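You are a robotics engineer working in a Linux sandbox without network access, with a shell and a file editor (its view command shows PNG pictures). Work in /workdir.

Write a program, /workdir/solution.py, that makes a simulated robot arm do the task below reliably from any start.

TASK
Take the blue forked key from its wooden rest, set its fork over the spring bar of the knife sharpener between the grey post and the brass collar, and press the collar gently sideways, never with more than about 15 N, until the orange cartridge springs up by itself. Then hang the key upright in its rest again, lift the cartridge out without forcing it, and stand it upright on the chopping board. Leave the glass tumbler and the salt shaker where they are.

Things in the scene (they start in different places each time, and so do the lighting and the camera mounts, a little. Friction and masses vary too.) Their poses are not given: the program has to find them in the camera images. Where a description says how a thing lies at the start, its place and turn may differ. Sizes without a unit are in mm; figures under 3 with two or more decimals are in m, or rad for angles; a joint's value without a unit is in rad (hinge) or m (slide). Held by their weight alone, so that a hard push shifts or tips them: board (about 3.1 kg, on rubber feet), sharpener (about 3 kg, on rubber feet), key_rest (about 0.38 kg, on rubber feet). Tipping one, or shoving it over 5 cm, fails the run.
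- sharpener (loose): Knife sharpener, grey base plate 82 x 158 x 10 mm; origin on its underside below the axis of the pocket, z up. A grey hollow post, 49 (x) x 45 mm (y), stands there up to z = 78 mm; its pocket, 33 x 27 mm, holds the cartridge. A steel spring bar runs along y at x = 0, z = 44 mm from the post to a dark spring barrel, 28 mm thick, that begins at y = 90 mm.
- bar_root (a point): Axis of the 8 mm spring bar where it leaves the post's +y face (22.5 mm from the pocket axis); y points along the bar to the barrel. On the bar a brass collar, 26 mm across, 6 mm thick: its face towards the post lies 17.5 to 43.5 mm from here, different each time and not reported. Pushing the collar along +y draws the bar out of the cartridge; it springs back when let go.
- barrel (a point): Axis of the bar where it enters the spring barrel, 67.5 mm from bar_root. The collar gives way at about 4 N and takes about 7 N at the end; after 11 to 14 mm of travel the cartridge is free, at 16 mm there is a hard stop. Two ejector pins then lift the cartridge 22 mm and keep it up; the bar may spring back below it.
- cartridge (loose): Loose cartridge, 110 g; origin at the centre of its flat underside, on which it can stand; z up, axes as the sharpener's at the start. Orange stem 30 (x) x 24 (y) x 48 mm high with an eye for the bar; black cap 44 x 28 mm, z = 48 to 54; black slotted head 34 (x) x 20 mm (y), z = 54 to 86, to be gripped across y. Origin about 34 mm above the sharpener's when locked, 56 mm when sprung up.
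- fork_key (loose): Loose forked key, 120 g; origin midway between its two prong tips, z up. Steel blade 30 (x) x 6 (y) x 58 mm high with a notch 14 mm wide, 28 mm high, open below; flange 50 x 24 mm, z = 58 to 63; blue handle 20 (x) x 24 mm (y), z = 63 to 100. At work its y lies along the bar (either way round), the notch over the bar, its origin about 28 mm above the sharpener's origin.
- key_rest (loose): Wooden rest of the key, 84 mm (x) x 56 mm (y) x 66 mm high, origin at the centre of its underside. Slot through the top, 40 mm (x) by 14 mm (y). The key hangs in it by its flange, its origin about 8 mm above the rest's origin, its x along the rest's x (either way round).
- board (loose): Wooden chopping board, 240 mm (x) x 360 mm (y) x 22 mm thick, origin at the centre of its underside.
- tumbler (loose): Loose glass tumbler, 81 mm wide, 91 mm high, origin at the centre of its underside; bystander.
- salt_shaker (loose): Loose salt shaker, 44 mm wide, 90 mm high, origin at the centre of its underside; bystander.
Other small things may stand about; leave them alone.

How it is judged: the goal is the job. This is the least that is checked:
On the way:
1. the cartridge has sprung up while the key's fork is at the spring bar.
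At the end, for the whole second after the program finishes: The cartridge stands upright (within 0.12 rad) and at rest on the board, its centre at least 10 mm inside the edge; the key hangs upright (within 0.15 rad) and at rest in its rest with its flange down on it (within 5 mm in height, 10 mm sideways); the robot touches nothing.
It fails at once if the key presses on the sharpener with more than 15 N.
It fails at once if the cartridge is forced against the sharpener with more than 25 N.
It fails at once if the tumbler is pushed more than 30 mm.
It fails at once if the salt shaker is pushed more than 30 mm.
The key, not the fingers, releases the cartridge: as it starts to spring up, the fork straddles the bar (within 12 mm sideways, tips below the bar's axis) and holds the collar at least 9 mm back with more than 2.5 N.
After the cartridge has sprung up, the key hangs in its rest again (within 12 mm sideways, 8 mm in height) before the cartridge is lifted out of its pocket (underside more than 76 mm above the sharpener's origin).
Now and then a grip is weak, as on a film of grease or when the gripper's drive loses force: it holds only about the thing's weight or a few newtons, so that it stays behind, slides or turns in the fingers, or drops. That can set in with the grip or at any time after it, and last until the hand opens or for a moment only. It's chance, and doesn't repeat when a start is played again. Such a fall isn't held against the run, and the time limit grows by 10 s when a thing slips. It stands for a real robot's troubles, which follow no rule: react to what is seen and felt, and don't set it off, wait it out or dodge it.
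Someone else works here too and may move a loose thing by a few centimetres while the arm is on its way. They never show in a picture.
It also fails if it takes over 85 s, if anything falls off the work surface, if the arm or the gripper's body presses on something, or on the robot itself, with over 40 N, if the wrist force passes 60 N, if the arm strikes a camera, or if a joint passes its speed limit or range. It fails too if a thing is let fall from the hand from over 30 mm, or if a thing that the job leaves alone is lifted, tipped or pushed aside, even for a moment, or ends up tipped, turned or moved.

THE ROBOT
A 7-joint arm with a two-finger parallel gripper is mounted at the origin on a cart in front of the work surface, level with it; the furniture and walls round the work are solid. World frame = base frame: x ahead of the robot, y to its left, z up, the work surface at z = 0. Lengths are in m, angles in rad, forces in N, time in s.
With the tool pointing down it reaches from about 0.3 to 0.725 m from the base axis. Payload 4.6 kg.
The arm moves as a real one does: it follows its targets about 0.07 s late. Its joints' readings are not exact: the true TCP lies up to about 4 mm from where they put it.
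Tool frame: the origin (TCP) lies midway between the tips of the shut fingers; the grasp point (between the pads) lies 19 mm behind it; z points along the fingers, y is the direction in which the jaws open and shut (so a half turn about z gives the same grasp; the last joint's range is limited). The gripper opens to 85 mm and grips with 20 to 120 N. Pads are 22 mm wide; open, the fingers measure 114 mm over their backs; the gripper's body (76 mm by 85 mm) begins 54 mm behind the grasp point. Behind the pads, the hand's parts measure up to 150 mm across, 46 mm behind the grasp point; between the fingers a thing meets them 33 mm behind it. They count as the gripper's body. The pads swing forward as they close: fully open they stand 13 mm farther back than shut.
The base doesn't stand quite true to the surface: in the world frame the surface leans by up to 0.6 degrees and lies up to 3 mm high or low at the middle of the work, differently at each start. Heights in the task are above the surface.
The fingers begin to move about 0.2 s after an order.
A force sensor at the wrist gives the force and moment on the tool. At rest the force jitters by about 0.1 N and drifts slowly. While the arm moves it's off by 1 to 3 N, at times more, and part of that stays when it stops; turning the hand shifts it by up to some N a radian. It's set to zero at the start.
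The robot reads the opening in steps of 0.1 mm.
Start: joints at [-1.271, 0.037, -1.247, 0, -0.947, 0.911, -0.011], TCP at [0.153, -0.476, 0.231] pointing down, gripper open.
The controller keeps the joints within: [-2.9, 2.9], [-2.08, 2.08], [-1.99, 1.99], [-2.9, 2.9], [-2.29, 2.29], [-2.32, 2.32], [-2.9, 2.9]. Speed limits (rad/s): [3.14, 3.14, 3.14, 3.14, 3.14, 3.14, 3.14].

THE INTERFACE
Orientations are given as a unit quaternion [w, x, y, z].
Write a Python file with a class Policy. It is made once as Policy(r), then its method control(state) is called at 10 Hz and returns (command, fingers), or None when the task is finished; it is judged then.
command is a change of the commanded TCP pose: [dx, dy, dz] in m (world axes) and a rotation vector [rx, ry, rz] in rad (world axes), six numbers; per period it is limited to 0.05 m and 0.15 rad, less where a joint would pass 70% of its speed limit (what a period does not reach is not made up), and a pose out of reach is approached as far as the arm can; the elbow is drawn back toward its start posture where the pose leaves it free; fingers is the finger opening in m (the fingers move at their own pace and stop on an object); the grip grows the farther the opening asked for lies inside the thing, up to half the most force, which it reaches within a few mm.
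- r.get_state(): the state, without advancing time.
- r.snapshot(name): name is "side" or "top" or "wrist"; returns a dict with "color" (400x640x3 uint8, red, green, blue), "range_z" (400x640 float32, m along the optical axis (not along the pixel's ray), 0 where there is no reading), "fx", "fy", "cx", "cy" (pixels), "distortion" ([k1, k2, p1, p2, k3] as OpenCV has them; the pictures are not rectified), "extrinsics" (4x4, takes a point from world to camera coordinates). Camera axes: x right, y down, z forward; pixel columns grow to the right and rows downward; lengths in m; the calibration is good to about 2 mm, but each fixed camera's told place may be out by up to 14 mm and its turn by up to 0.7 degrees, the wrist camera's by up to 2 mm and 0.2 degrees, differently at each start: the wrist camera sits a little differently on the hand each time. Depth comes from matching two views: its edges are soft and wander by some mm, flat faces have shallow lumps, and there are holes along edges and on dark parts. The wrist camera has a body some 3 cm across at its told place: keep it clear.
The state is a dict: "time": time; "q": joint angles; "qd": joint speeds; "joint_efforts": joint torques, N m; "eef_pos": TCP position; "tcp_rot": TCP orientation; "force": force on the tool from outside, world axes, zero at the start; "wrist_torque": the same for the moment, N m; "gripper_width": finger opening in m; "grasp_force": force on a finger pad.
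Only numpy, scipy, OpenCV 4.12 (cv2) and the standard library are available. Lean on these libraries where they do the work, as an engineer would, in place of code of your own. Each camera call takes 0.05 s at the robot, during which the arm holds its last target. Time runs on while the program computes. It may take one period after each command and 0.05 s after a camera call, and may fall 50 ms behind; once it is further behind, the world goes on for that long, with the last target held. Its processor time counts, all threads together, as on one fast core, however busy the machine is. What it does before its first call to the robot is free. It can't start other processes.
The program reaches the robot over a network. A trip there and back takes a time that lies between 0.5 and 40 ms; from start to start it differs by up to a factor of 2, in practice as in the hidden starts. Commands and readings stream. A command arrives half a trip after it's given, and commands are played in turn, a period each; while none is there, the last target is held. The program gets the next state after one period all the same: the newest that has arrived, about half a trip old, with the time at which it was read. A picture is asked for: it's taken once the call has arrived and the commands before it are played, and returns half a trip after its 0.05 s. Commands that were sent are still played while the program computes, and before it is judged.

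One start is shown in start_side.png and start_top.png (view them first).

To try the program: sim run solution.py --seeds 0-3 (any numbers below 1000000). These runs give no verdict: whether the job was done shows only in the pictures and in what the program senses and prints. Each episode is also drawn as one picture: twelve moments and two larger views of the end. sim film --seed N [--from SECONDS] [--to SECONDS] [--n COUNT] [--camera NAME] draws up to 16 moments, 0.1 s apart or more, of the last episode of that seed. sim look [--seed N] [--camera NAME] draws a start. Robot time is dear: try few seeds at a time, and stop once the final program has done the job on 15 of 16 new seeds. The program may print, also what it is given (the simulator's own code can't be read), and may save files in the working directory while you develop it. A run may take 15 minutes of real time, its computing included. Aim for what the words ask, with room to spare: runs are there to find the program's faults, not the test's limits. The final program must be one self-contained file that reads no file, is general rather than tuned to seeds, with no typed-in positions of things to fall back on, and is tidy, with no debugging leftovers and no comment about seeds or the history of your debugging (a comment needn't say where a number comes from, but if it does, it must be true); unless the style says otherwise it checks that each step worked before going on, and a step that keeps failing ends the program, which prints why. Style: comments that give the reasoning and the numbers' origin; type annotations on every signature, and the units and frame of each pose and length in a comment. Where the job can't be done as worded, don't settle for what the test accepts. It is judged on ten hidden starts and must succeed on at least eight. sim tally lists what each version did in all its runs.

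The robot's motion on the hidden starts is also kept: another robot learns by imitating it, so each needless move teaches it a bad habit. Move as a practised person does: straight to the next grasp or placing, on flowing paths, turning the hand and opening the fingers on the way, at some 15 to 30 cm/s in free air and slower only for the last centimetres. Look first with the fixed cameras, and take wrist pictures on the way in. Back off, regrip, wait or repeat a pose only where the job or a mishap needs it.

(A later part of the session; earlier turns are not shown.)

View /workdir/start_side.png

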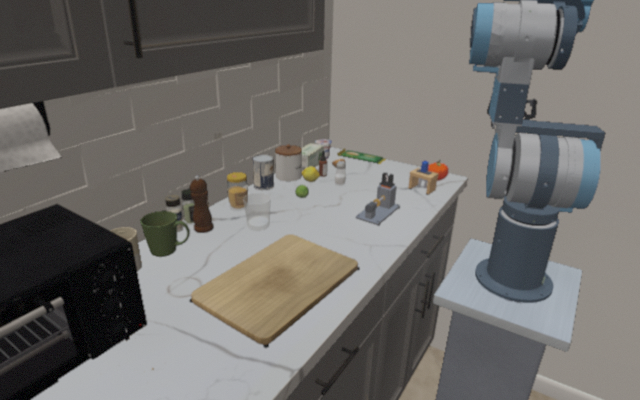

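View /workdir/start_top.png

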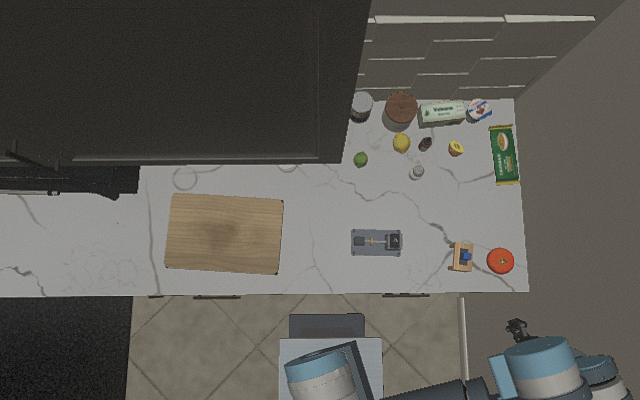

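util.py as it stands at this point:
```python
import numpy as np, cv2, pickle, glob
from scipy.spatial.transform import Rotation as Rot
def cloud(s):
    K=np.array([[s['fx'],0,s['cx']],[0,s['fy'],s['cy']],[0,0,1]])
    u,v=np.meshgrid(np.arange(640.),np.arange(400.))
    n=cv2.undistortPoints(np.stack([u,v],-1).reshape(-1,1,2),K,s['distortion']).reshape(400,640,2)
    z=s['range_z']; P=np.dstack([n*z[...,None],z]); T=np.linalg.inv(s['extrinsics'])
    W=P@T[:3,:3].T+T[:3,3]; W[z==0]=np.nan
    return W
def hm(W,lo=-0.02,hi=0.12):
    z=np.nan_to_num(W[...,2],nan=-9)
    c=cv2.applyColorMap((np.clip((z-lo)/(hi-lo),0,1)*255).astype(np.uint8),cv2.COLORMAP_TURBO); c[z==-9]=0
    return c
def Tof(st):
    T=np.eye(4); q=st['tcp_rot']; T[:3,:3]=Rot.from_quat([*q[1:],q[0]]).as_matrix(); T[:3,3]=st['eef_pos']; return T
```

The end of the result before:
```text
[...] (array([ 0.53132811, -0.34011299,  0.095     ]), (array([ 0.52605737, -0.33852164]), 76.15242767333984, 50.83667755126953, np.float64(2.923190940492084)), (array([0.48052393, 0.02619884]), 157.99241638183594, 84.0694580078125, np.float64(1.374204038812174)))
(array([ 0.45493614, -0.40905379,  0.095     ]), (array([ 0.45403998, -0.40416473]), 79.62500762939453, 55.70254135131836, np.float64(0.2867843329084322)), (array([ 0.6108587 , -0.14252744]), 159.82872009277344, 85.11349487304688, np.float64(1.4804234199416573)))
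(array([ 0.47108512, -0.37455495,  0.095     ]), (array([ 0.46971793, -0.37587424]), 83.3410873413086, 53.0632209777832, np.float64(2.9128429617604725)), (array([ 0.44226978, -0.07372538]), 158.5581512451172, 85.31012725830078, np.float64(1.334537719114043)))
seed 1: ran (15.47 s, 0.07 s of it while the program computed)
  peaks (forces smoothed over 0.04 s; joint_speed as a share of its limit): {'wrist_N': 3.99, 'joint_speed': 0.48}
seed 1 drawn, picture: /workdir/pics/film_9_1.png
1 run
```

```bash
cd /workdir; python3 -c "
from util import *
np.set_printoptions(precision=4,suppress=True,linewidth=200)
log,pics=pickle.load(open(sorted(glob.glob('data/pr*'))[-1],'rb'))
w=[p for p in pics if p['tag'] not in('top','side')]
for p in w: print(p['tag'],p['st']['time'],p['st']['eef_pos'],(np.linalg.inv(Tof(p['st']))@np.linalg.inv(p['extrinsics']))[:3,3])
ims=[p['color'][...,::-1] for p in w]
cv2.imwrite('m.png',np.vstack([np.hstack(ims[i:i+3]) for i in (0,3,6,9)]))
ims=[hm(cloud(p),-.01,.13) for p in w]
cv2.imwrite('m2.png',np.vstack([np.hstack(ims[i:i+3]) for i in (0,3,6,9)]))
for l in log[:75]: print(round(l['time'],3),l['eef_pos'],l['cmd'],l['force'],l['wrist_torque'])
"
```

View /workdir/m.png

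View /workdir/m2.png

View /workdir/pics/film_9_1.png

```text
mov 1.0083 [ 0.318  -0.456   0.2141] [ 0.0811  0.0308 -0.1446]
mov 1.375 [ 0.413  -0.444   0.2042] [ 0.0825  0.0275 -0.1442]
rest 2.15 [ 0.4537 -0.4389  0.2004] [ 0.0801  0.0168 -0.1427]
mov 2.6167 [ 0.4537 -0.4386  0.1672] [ 0.0802  0.0167 -0.15  ]
rest 3.3917 [ 0.454  -0.4389  0.1302] [ 0.0801  0.0168 -0.1427]
mov 5.0583 [ 0.5117 -0.2711  0.2169] [ 0.0957  0.0274 -0.1409]
mov 5.4333 [ 0.5461 -0.1714  0.2259] [ 0.0895  0.0252 -0.1414]
sh 6.2 [ 0.5601 -0.1314  0.2302] [ 0.0801  0.0168 -0.1427]
sh 7.375 [ 0.5604 -0.1311  0.1504] [ 0.0801  0.0168 -0.1427]
sh 9.7417 [ 0.5769 -0.1729  0.2001] [ 0.0801  0.0168 -0.1427]
sh 10.9167 [ 0.577  -0.1729  0.1503] [ 0.0801  0.0168 -0.1427]
board 14.0833 [0.4201 0.1997 0.2003] [ 0.0801  0.0168 -0.1427]
0.0 [ 0.1529 -0.4759  0.231 ] None [0. 0. 0.] [ 0.0025 -0.0057  0.0017]
0.233 [ 0.1529 -0.4759  0.2311] [ 0.1537 -0.4758  0.231  -1.2611] [ 0.1425 -0.215  -0.0724] [-0.0005  0.0046  0.0037]
0.333 [ 0.1547 -0.4757  0.2311] [ 0.1586 -0.4751  0.2304 -1.2678] [-0.698  -0.4523  0.3078] [0.0001 0.0296 0.0017]
0.433 [ 0.1614 -0.475   0.2304] [ 0.1703 -0.4737  0.2292 -1.2836] [-0.9225 -0.1164  0.0272] [-0.0002  0.0348 -0.0053]
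0.533 [ 0.1748 -0.4735  0.2291] [ 0.1895 -0.4713  0.2273 -1.3095] [-2.4426  1.5275  0.9511] [-0.0064  0.0466 -0.008 ]
0.633 [ 0.1956 -0.471   0.227 ] [ 0.216  -0.468   0.2245 -1.3453] [-1.6401  0.0253 -1.4003] [-0.0067  0.0389 -0.002 ]
0.733 [ 0.2234 -0.4677  0.2241] [ 0.2484 -0.464   0.2212 -1.389 ] [-1.2904  0.5422 -2.7896] [-0.0038  0.0339 -0.0165]
0.833 [ 0.2565 -0.4636  0.2207] [ 0.2846 -0.4595  0.2175 -1.4379] [-2.5203 -0.5304  0.2203] [-0.0073  0.0186 -0.0044]
0.933 [ 0.293  -0.4591  0.217 ] [ 0.3221 -0.4549  0.2136 -1.4885] [-2.1539 -0.3037 -0.6482] [-0.0091  0.0029 -0.0067]
1.108 [ 0.3318 -0.4535  0.2129] [ 0.3583 -0.4504  0.2099 -1.5374] [-5.3289 -0.0775 -0.2216] [-0.0044  0.2148 -0.0077]
1.208 [ 0.3649 -0.4504  0.2098] [ 0.3906 -0.4464  0.2065 -1.5811] [-0.475  -0.3363 -1.9002] [-0.0226 -0.0218 -0.0166]
1.308 [ 0.3964 -0.4463  0.2062] [ 0.4171 -0.4431  0.2038 -1.6169] [-1.4584 -0.0707  1.7448] [-0.0043 -0.0334 -0.0219]
1.475 [ 0.4223 -0.4423  0.2034] [ 0.4364 -0.4407  0.2018 -1.6429] [-2.3565  0.2204  0.3842] [-0.0086  0.119  -0.0143]
1.575 [ 0.4384 -0.4408  0.202 ] [ 0.448  -0.4393  0.2006 -1.6586] [-0.9915  0.2782 -1.2735] [-0.0096 -0.0383 -0.0282]
1.675 [ 0.4489 -0.4394  0.2007] [ 0.453  -0.4386  0.2001 -1.6653] [-2.0598 -0.1777 -0.2309] [ 0.0022 -0.029  -0.0196]
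1.775 [ 0.4529 -0.4387  0.2003] [ 0.4538 -0.4385  0.2    -1.6664] [-1.6302 -0.3935 -0.167 ] [ 0.0032 -0.0236 -0.0195]
1.875 [ 0.4536 -0.4387  0.2003] [ 0.4538 -0.4385  0.2    -1.6664] [-1.4361 -0.6451 -0.1443] [-0.0027  0.011  -0.0252]
1.975 [ 0.4536 -0.4388  0.2004] [ 0.4538 -0.4385  0.2    -1.6664] [-1.7522 -0.883  -0.0904] [-0.0026  0.0157 -0.0238]
2.075 [ 0.4537 -0.4388  0.2004] [ 0.4538 -0.4385  0.2    -1.6664] [-1.6799 -0.7392 -0.1336] [-0.0029  0.0121 -0.0229]
2.25 [ 0.4538 -0.4388  0.2004] [ 0.4538 -0.4385  0.1989 -1.6664] [-1.7079 -0.7832 -0.071 ] [-0.0087  0.0153 -0.0272]
2.35 [ 0.4539 -0.4389  0.1982] [ 0.4538 -0.4385  0.1928 -1.6664] [-1.5732 -0.4516  0.9131] [-0.0013  0.0064 -0.0203]
2.45 [ 0.454  -0.4389  0.1902] [ 0.4538 -0.4385  0.1807 -1.6664] [-1.6898 -1.3746  0.9495] [-0.0011  0.0064 -0.0128]
2.55 [ 0.4539 -0.4388  0.177 ] [ 0.4538 -0.4385  0.165  -1.6664] [-1.7038 -0.1967 -0.2908] [-0.0026  0.01   -0.0184]
2.717 [ 0.4537 -0.4386  0.1609] [ 0.4538 -0.4385  0.1493 -1.6664] [-1.3623 -1.3382  2.2103] [ 0.0087  0.0176 -0.0181]
2.817 [ 0.4541 -0.439   0.1473] [ 0.4538 -0.4385  0.1372 -1.6664] [-2.1898 -1.1704  1.1311] [-0.0049  0.0125 -0.0216]
2.917 [ 0.4536 -0.4385  0.1359] [ 0.4538 -0.4385  0.1311 -1.6664] [-2.0259 -0.8709 -0.6179] [-0.0025  0.0129 -0.0207]
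3.017 [ 0.4537 -0.4386  0.131 ] [ 0.4538 -0.4385  0.13   -1.6664] [-1.4879 -0.6118 -0.6995] [-0.0021  0.0091 -0.0155]
3.117 [ 0.4539 -0.4387  0.1304] [ 0.4538 -0.4385  0.13   -1.6664] [-1.2767 -0.6921  0.3312] [-0.0179  0.0049 -0.0241]
3.217 [ 0.454  -0.4388  0.1304] [ 0.4538 -0.4385  0.13   -1.6664] [-1.3989 -0.4683  0.1827] [-0.0034  0.015  -0.0305]
3.317 [ 0.454  -0.4389  0.1303] [ 0.4538 -0.4385  0.13   -1.6664] [-1.6065 -0.4369  0.1161] [-0.0076  0.0118 -0.0228]
3.492 [ 0.454  -0.4389  0.1302] [ 0.4538 -0.4385  0.1311 -1.6664] [-1.5202 -0.6973 -0.1909] [ 0.0014  0.0211 -0.0157]
3.592 [ 0.454  -0.4389  0.1322] [ 0.4538 -0.4385  0.1372 -1.6664] [-1.5583 -0.5093 -1.3911] [-0.0016  0.0059 -0.0222]
3.692 [ 0.4537 -0.4386  0.1393] [ 0.4538 -0.4385  0.1493 -1.6664] [-2.2794 -1.0311 -1.7285] [ 0.0008  0.0158 -0.0187]
3.792 [ 0.4538 -0.4387  0.1527] [ 0.4538 -0.4385  0.165  -1.6664] [-0.5074 -0.3731 -0.4797] [-0.0015  0.0059 -0.0155]
3.892 [ 0.454  -0.4389  0.1691] [ 0.4538 -0.4385  0.1807 -1.6664] [-2.1426 -1.1438 -0.3679] [-0.0018  0.0086 -0.0221]
3.992 [ 0.4542 -0.439   0.1843] [ 0.4538 -0.4385  0.1928 -1.6664] [-2.7464 -0.4344 -0.088 ] [-0.0042  0.0118 -0.018 ]
4.092 [ 0.4543 -0.4391  0.1955] [ 0.4538 -0.4385  0.1989 -1.6664] [-1.4507 -0.4426  0.178 ] [ 0.0056  0.0016 -0.019 ]
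4.192 [ 0.4541 -0.439   0.2002] [ 0.4538 -0.4385  0.2    -1.6664] [-1.8169 -0.8576  0.3154] [ 0.0075  0.0086 -0.0181]
4.292 [ 0.454  -0.4386  0.2005] [ 0.4541 -0.4377  0.2001 -1.6651] [-1.5566 -0.6179 -0.1245] [ 0.0025  0.0151 -0.0137]
4.392 [ 0.4545 -0.4366  0.2004] [ 0.4559 -0.4326  0.2006 -1.6573] [-1.9868 -1.1275  0.625 ] [-0.0166  0.0268 -0.017 ]
4.492 [ 0.4567 -0.4299  0.2009] [ 0.46   -0.4207  0.2017 -1.639 ] [-1.8771 -0.5097  0.465 ] [-0.0453  0.0195 -0.0104]
4.592 [ 0.4615 -0.4162  0.2023] [ 0.4668 -0.4011  0.2037 -1.6087] [-1.4192 -2.3553  0.7432] [-0.0499  0.0311 -0.0182]
4.692 [ 0.4691 -0.3946  0.2045] [ 0.4761 -0.374   0.2063 -1.567 ] [-0.0432 -3.1988 -1.4823] [-0.039   0.0258 -0.0131]
4.792 [ 0.479  -0.3661  0.2074] [ 0.4876 -0.3409  0.2095 -1.516 ] [-2.489  -1.788   0.5585] [-0.0368  0.0139 -0.0029]
4.892 [ 0.4908 -0.3321  0.2108] [ 0.5004 -0.3039  0.2131 -1.459 ] [-0.4064 -1.2269 -1.1146] [-0.0176  0.0123 -0.0168]
4.992 [ 0.5037 -0.2948  0.2145] [ 0.5136 -0.2656  0.2169 -1.4   ] [-1.7256 -1.3947  1.5971] [-0.005   0.0016 -0.0122]
5.158 [ 0.5175 -0.2552  0.2183] [ 0.5264 -0.2286  0.2205 -1.343 ] [-1.5383 -5.1649 -0.066 ] [-0.2107  0.0575 -0.0156]
5.258 [ 0.5291 -0.2221  0.2214] [ 0.5379 -0.1955  0.2237 -1.2921] [-0.53    1.7649 -3.0826] [ 0.0246  0.0052 -0.0047]
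5.358 [ 0.54   -0.1899  0.224 ] [ 0.5472 -0.1684  0.2263 -1.2504] [ 0.034  -1.3295  0.0042] [ 0.0366 -0.0107  0.0067]
5.533 [ 0.5488 -0.1629  0.2269] [ 0.5541 -0.1487  0.2283 -1.2201] [ 0.1716 -1.7475  0.6386] [-0.1112  0.031   0.0014]
5.633 [ 0.5542 -0.1468  0.2285] [ 0.5582 -0.1368  0.2294 -1.2017] [1.0628 1.8646 0.1018] [ 0.0371 -0.0169  0.0015]
5.733 [ 0.5582 -0.1361  0.2297] [ 0.5599 -0.1317  0.2299 -1.1939] [ 0.0833  1.5935 -0.0444] [ 0.0474 -0.0193  0.0095]
5.833 [ 0.5598 -0.1319  0.2301] [ 0.5602 -0.1309  0.23   -1.1926] [0.3909 0.3515 0.0291] [ 0.0297 -0.0137  0.0018]
5.933 [ 0.56   -0.1314  0.2302] [ 0.5602 -0.1309  0.23   -1.1926] [ 0.2608 -0.0156 -0.2   ] [-0.0027 -0.0049  0.0045]
6.033 [ 0.5601 -0.1314  0.2302] [ 0.5602 -0.1309  0.23   -1.1926] [ 0.0178 -0.0939  0.0623] [-0.0023 -0.0008  0.002 ]
6.133 [ 0.5601 -0.1314  0.2302] [ 0.5602 -0.1309  0.23   -1.1926] [ 0.376   0.286  -0.0371] [ 0.0037 -0.0015 -0.0008]
6.3 [ 0.5602 -0.1314  0.2302] [ 0.5602 -0.1309  0.2287 -1.1926] [ 0.3224  0.0012 -0.0696] [-0.0019 -0.004   0.0017]
6.4 [ 0.5604 -0.1314  0.2277] [ 0.5602 -0.1309  0.2217 -1.1926] [0.2984 0.9167 1.0851] [-0.0009 -0.0012 -0.0027]
6.5 [ 0.5605 -0.1313  0.2188] [ 0.5602 -0.1309  0.208  -1.1926] [ 0.571  -0.4103  0.1553] [-0.0045 -0.0075  0.0082]
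6.6 [ 0.5603 -0.1312  0.2038] [ 0.5602 -0.1309  0.19   -1.1926] [ 0.0113  0.5244 -0.2813] [ 0.0012 -0.005   0.0094]
6.7 [ 0.5601 -0.1311  0.1857] [ 0.5602 -0.1309  0.172  -1.1926] [-1.4488 -2.0953  0.6606] [-0.0039 -0.004   0.0037]
6.8 [ 0.56   -0.1311  0.169 ] [ 0.5602 -0.1309  0.1583 -1.1926] [-0.6751  0.9997 -2.1473] [-0.0005 -0.0016  0.0032]
6.9 [ 0.56   -0.1311  0.1569] [ 0.5602 -0.1309  0.1513 -1.1926] [ 0.2042  0.1168 -1.0947] [-0.0014  0.0019  0.005 ]
7.0 [ 0.56   -0.1311  0.1512] [ 0.5602 -0.1309  0.15   -1.1926] [ 0.1598  0.2262 -0.525 ] [-0.0063 -0.0016  0.0071]
7.1 [ 0.5603 -0.1311  0.1505] [ 0.5602 -0.1309  0.15   -1.1926] [0.3271 0.1563 0.0362] [-0.0026 -0.005   0.0024]
7.2 [ 0.5604 -0.1311  0.1505] [ 0.5602 -0.1309  0.15   -1.1926] [0.2076 0.0338 0.1372] [-0.0033  0.0021 -0.0006]
7.3 [ 0.5604 -0.1311  0.1505] [ 0.5602 -0.1309  0.15   -1.1926] [ 0.2495  0.0534 -0.1224] [-0.0007 -0.0044  0.0122]
7.475 [ 0.5604 -0.1311  0.1503] [ 0.5602 -0.131   0.1501 -1.1908] [0.3552 0.2224 0.433 ] [-0.005  -0.0033  0.0122]
7.575 [ 0.5604 -0.1311  0.1502] [ 0.5604 -0.1313  0.1504 -1.1792] [0.2193 0.0634 0.1415] [-0.0038 -0.0052  0.013 ]
7.675 [ 0.5607 -0.1312  0.1503] [ 0.5607 -0.132   0.1513 -1.1508] [ 0.6167 -0.4221 -0.0828] [-0.0011 -0.0125  0.0068]
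7.775 [ 0.5609 -0.1319  0.1515] [ 0.5612 -0.1333  0.1529 -1.1016] [0.4211 0.0781 0.6242] [ 0.0025 -0.0068  0.0071]
7.875 [ 0.5613 -0.1333  0.1532] [ 0.5619 -0.1352  0.1552 -1.03  ] [ 0.4693  1.0635 -0.4234] [ 0.0107 -0.0002  0.0128]
7.975 [ 0.5621 -0.1354  0.1556] [ 0.5629 -0.1377  0.1582 -0.9365] [1.0891 1.3613 0.4777] [ 0.0014 -0.0046  0.0152]
8.075 [ 0.5632 -0.138   0.1588] [ 0.5641 -0.1407  0.1618 -0.8232] [-0.3766  2.0089  0.3186] [0.0064 0.0035 0.0232]
8.175 [ 0.5644 -0.1411  0.1625] [ 0.5655 -0.1442  0.1659 -0.694 ] [ 1.0373  1.6302 -0.0011] [ 0.0097 -0.0129  0.03  ]
```

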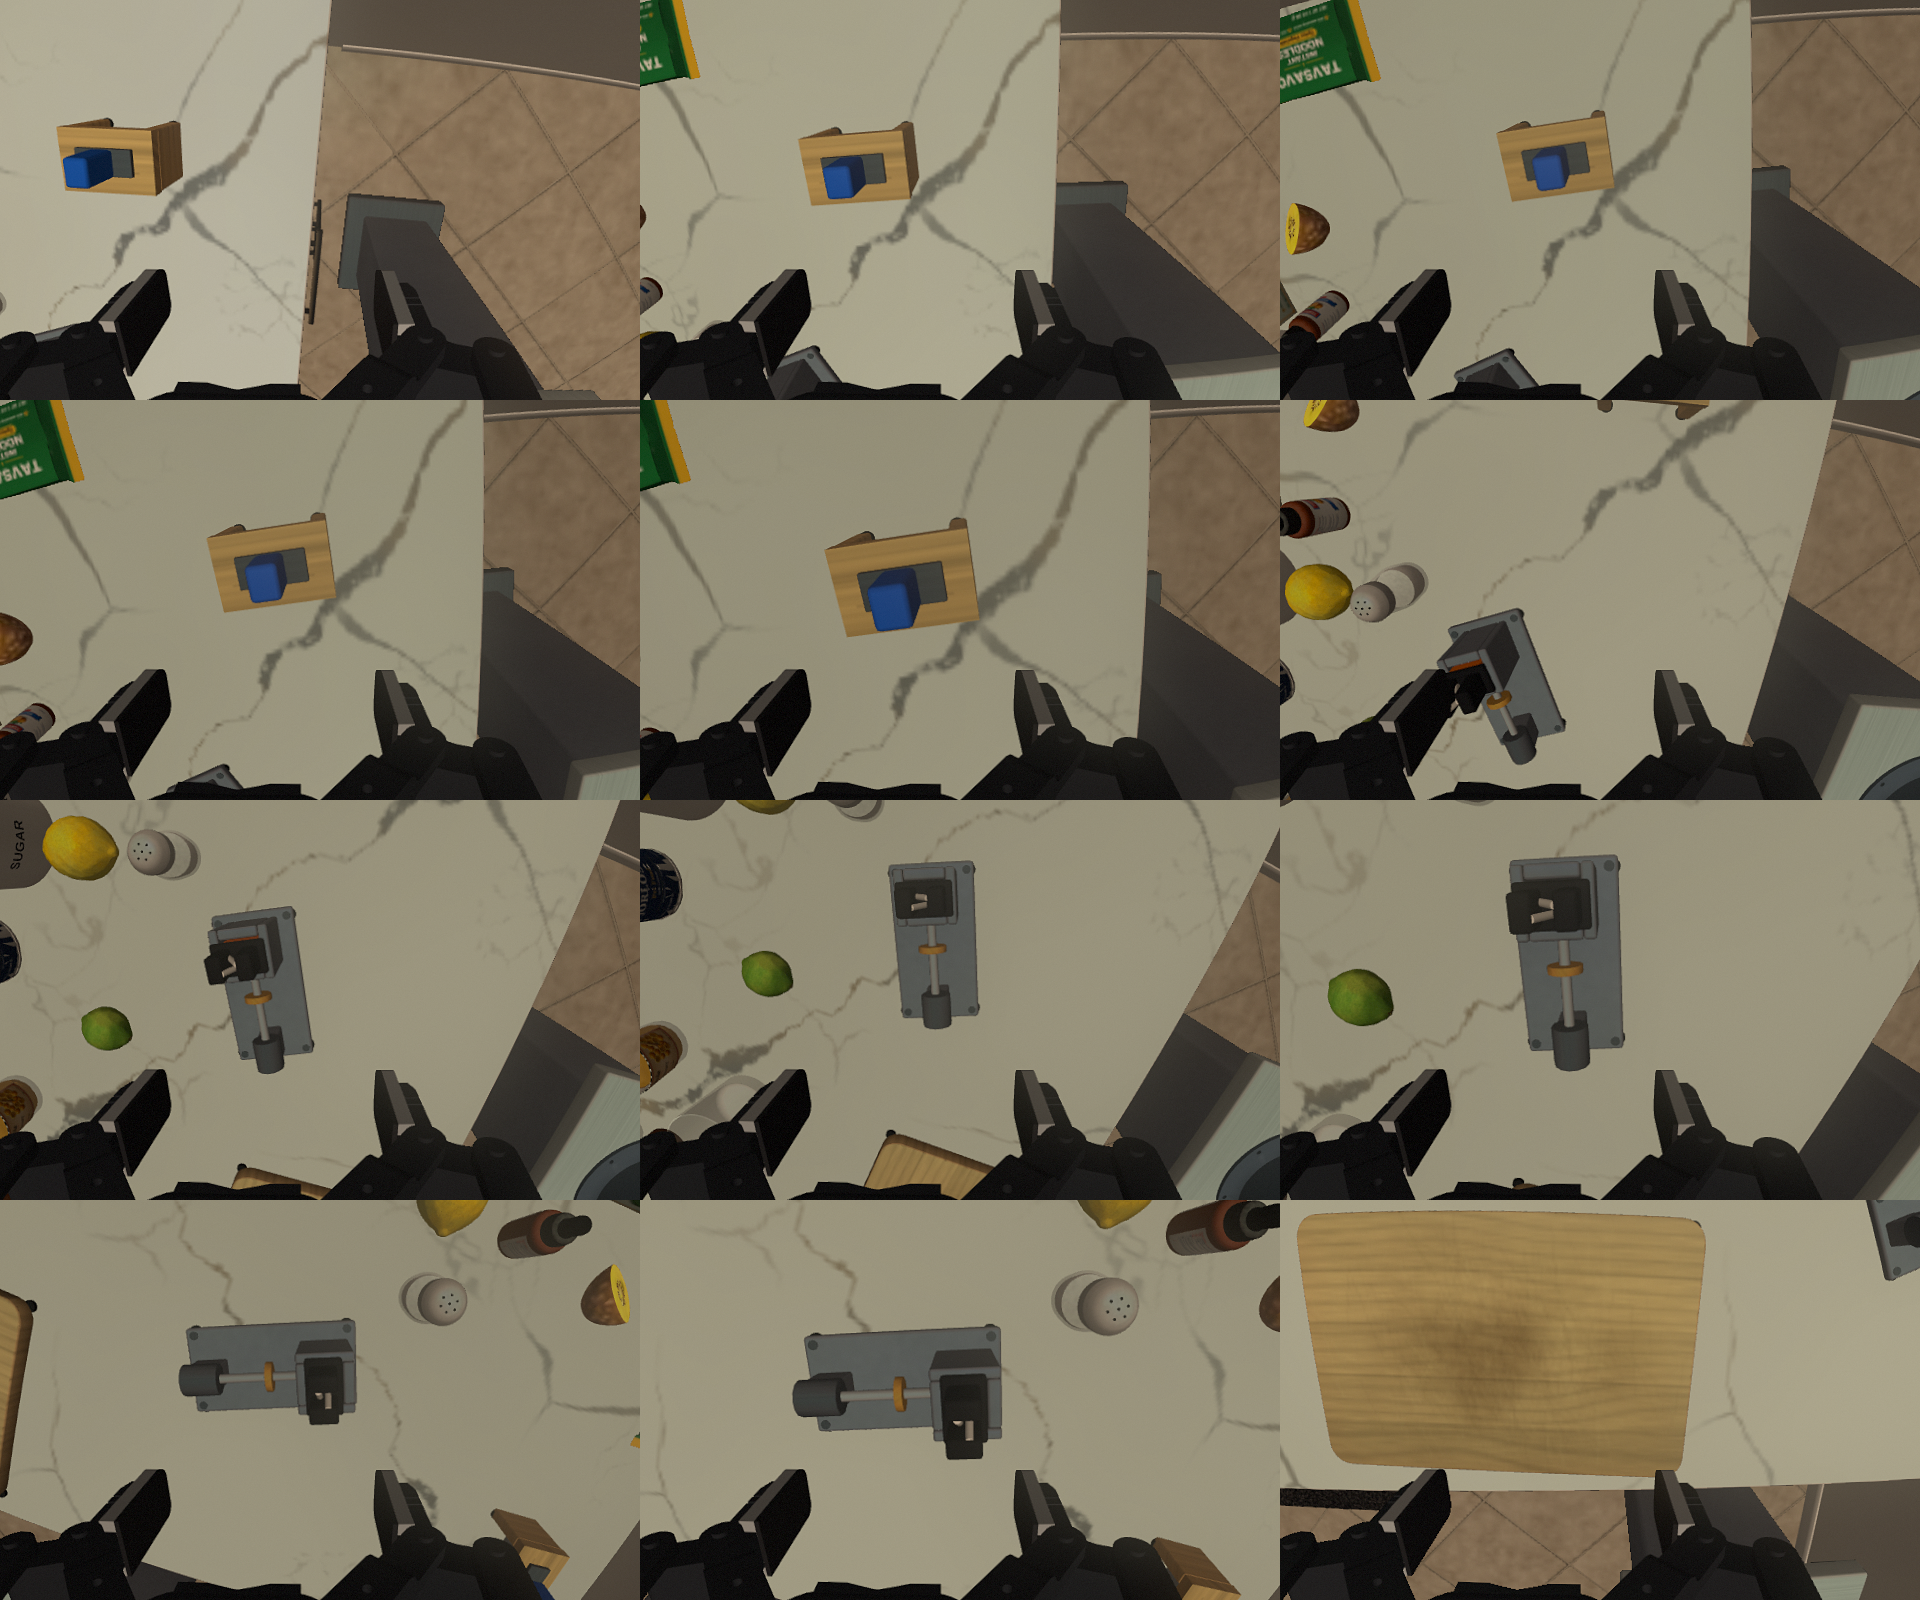

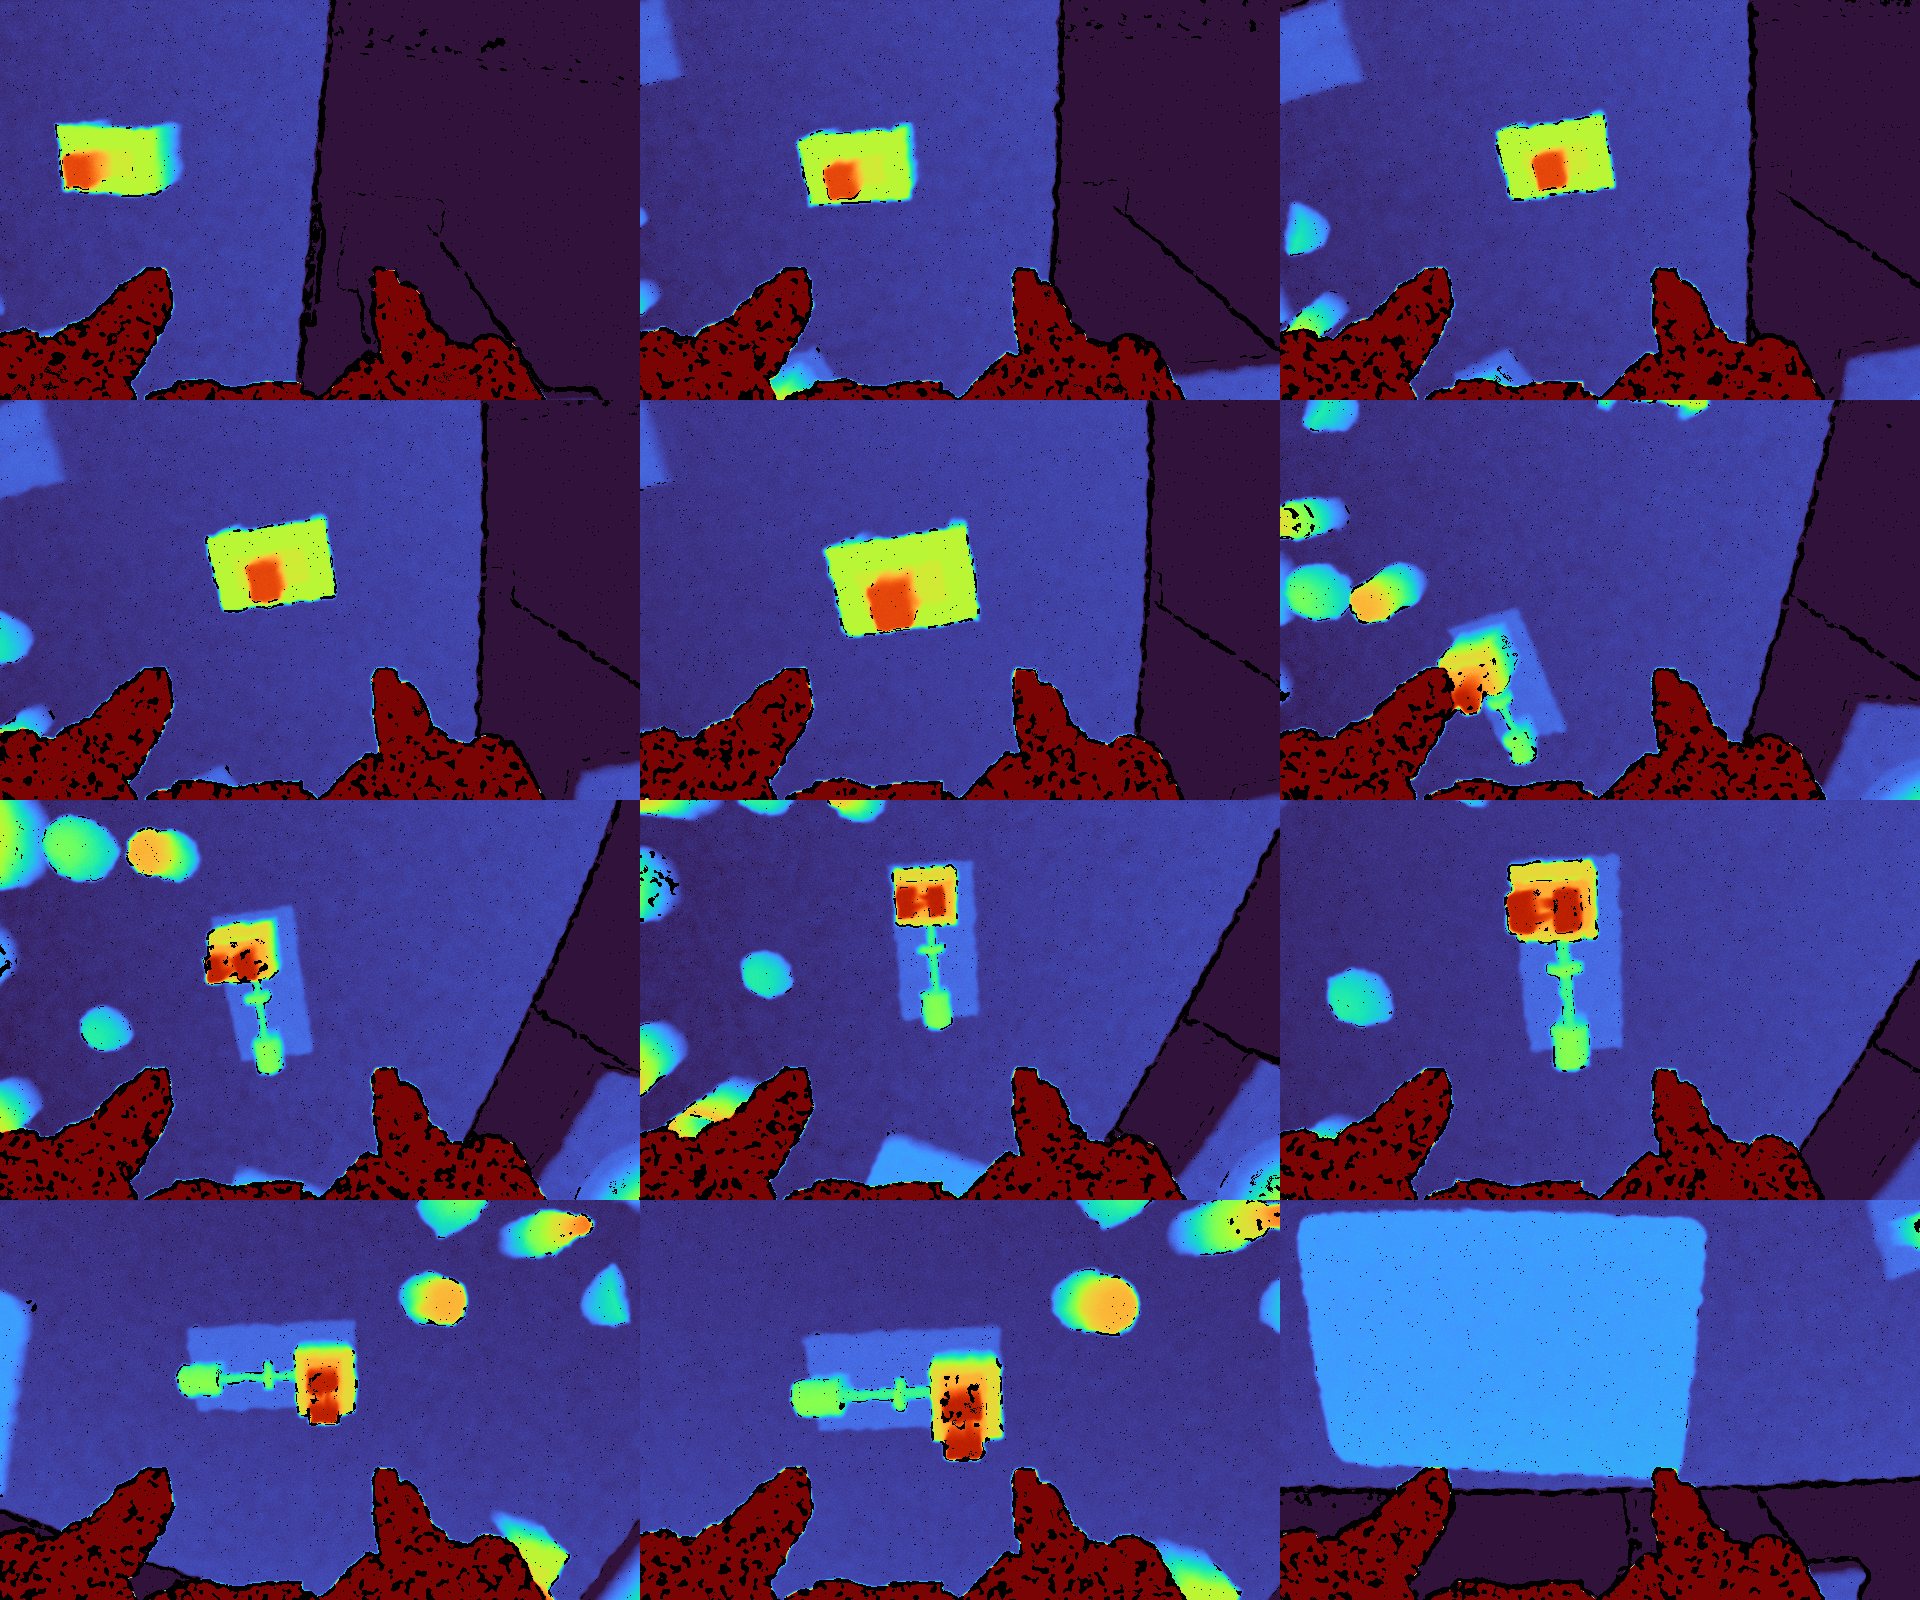

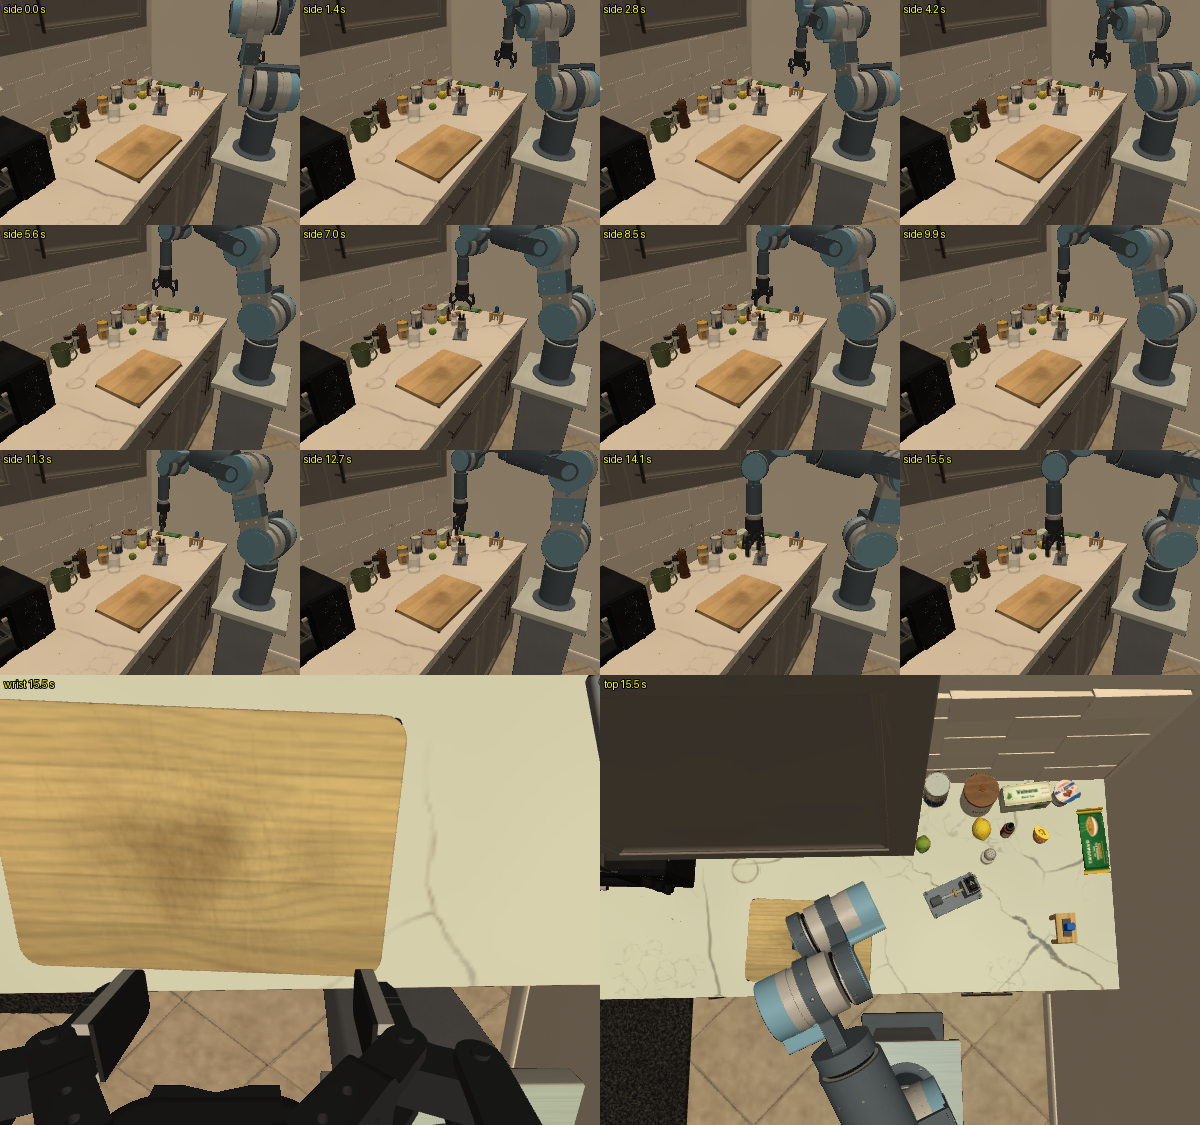

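```bash
cd /workdir; python3 -c "
from util import *
np.set_printoptions(precision=4,suppress=True,linewidth=200)
log,pics=pickle.load(open(sorted(glob.glob('data/pr*'))[-1],'rb'))
w=[p for p in pics if p['tag'] not in('top','side')]
def z(i,u,v): return cv2.resize((255*(w[i]['color'][v:v+230,u:u+230,::-1]/200)**.7).clip(0,255).astype(np.uint8),None,fx=3.5,fy=3.5,interpolation=cv2.INTER_CUBIC)
cv2.imwrite('m.png',np.vstack([np.hstack([z(4,150,60),z(8,170,45)]),np.hstack([z(10,145,80),z(5,100,160)])]))
for f in sorted(glob.glob('data/st*'))[:4]:
  d=pickle.load(open(f,'rb'))
  for n in('top','side'):
    W=cloud(d[n]).reshape(-1,3); m=(W[:,2]>.45)&(W[:,0]>.45)&(W[:,0]<.85)&(W[:,1]>-.4)&(W[:,1]<.5)
    print(n,np.percentile(W[m],[.1,1,5],axis=0).T.ravel())
"
```

View /workdir/m.png

```text
top [ 0.5873  0.5889  0.5904 -0.0296 -0.0185 -0.      0.5035  0.5552  0.5921]
side [ 0.5889  0.5906  0.5924 -0.0601 -0.0019  0.0374  0.454   0.4987  0.5108]
top [ 0.5776  0.5813  0.5845 -0.0268 -0.0013  0.0165  0.4926  0.5392  0.5784]
side [ 0.5876  0.5891  0.591  -0.269  -0.0197  0.0275  0.4571  0.4949  0.5081]
top [ 0.5721  0.5733  0.5748 -0.0246 -0.0179 -0.0006  0.5022  0.5511  0.5943]
side [ 0.5706  0.5721  0.5736 -0.1183  0.0065  0.0421  0.4662  0.514   0.5228]
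top [ 0.5885  0.5903  0.5922 -0.0284 -0.0182 -0.0007  0.4988  0.5538  0.5967]
side [ 0.5798  0.5813  0.5827 -0.0869  0.0017  0.0399  0.456   0.4894  0.5003]
```

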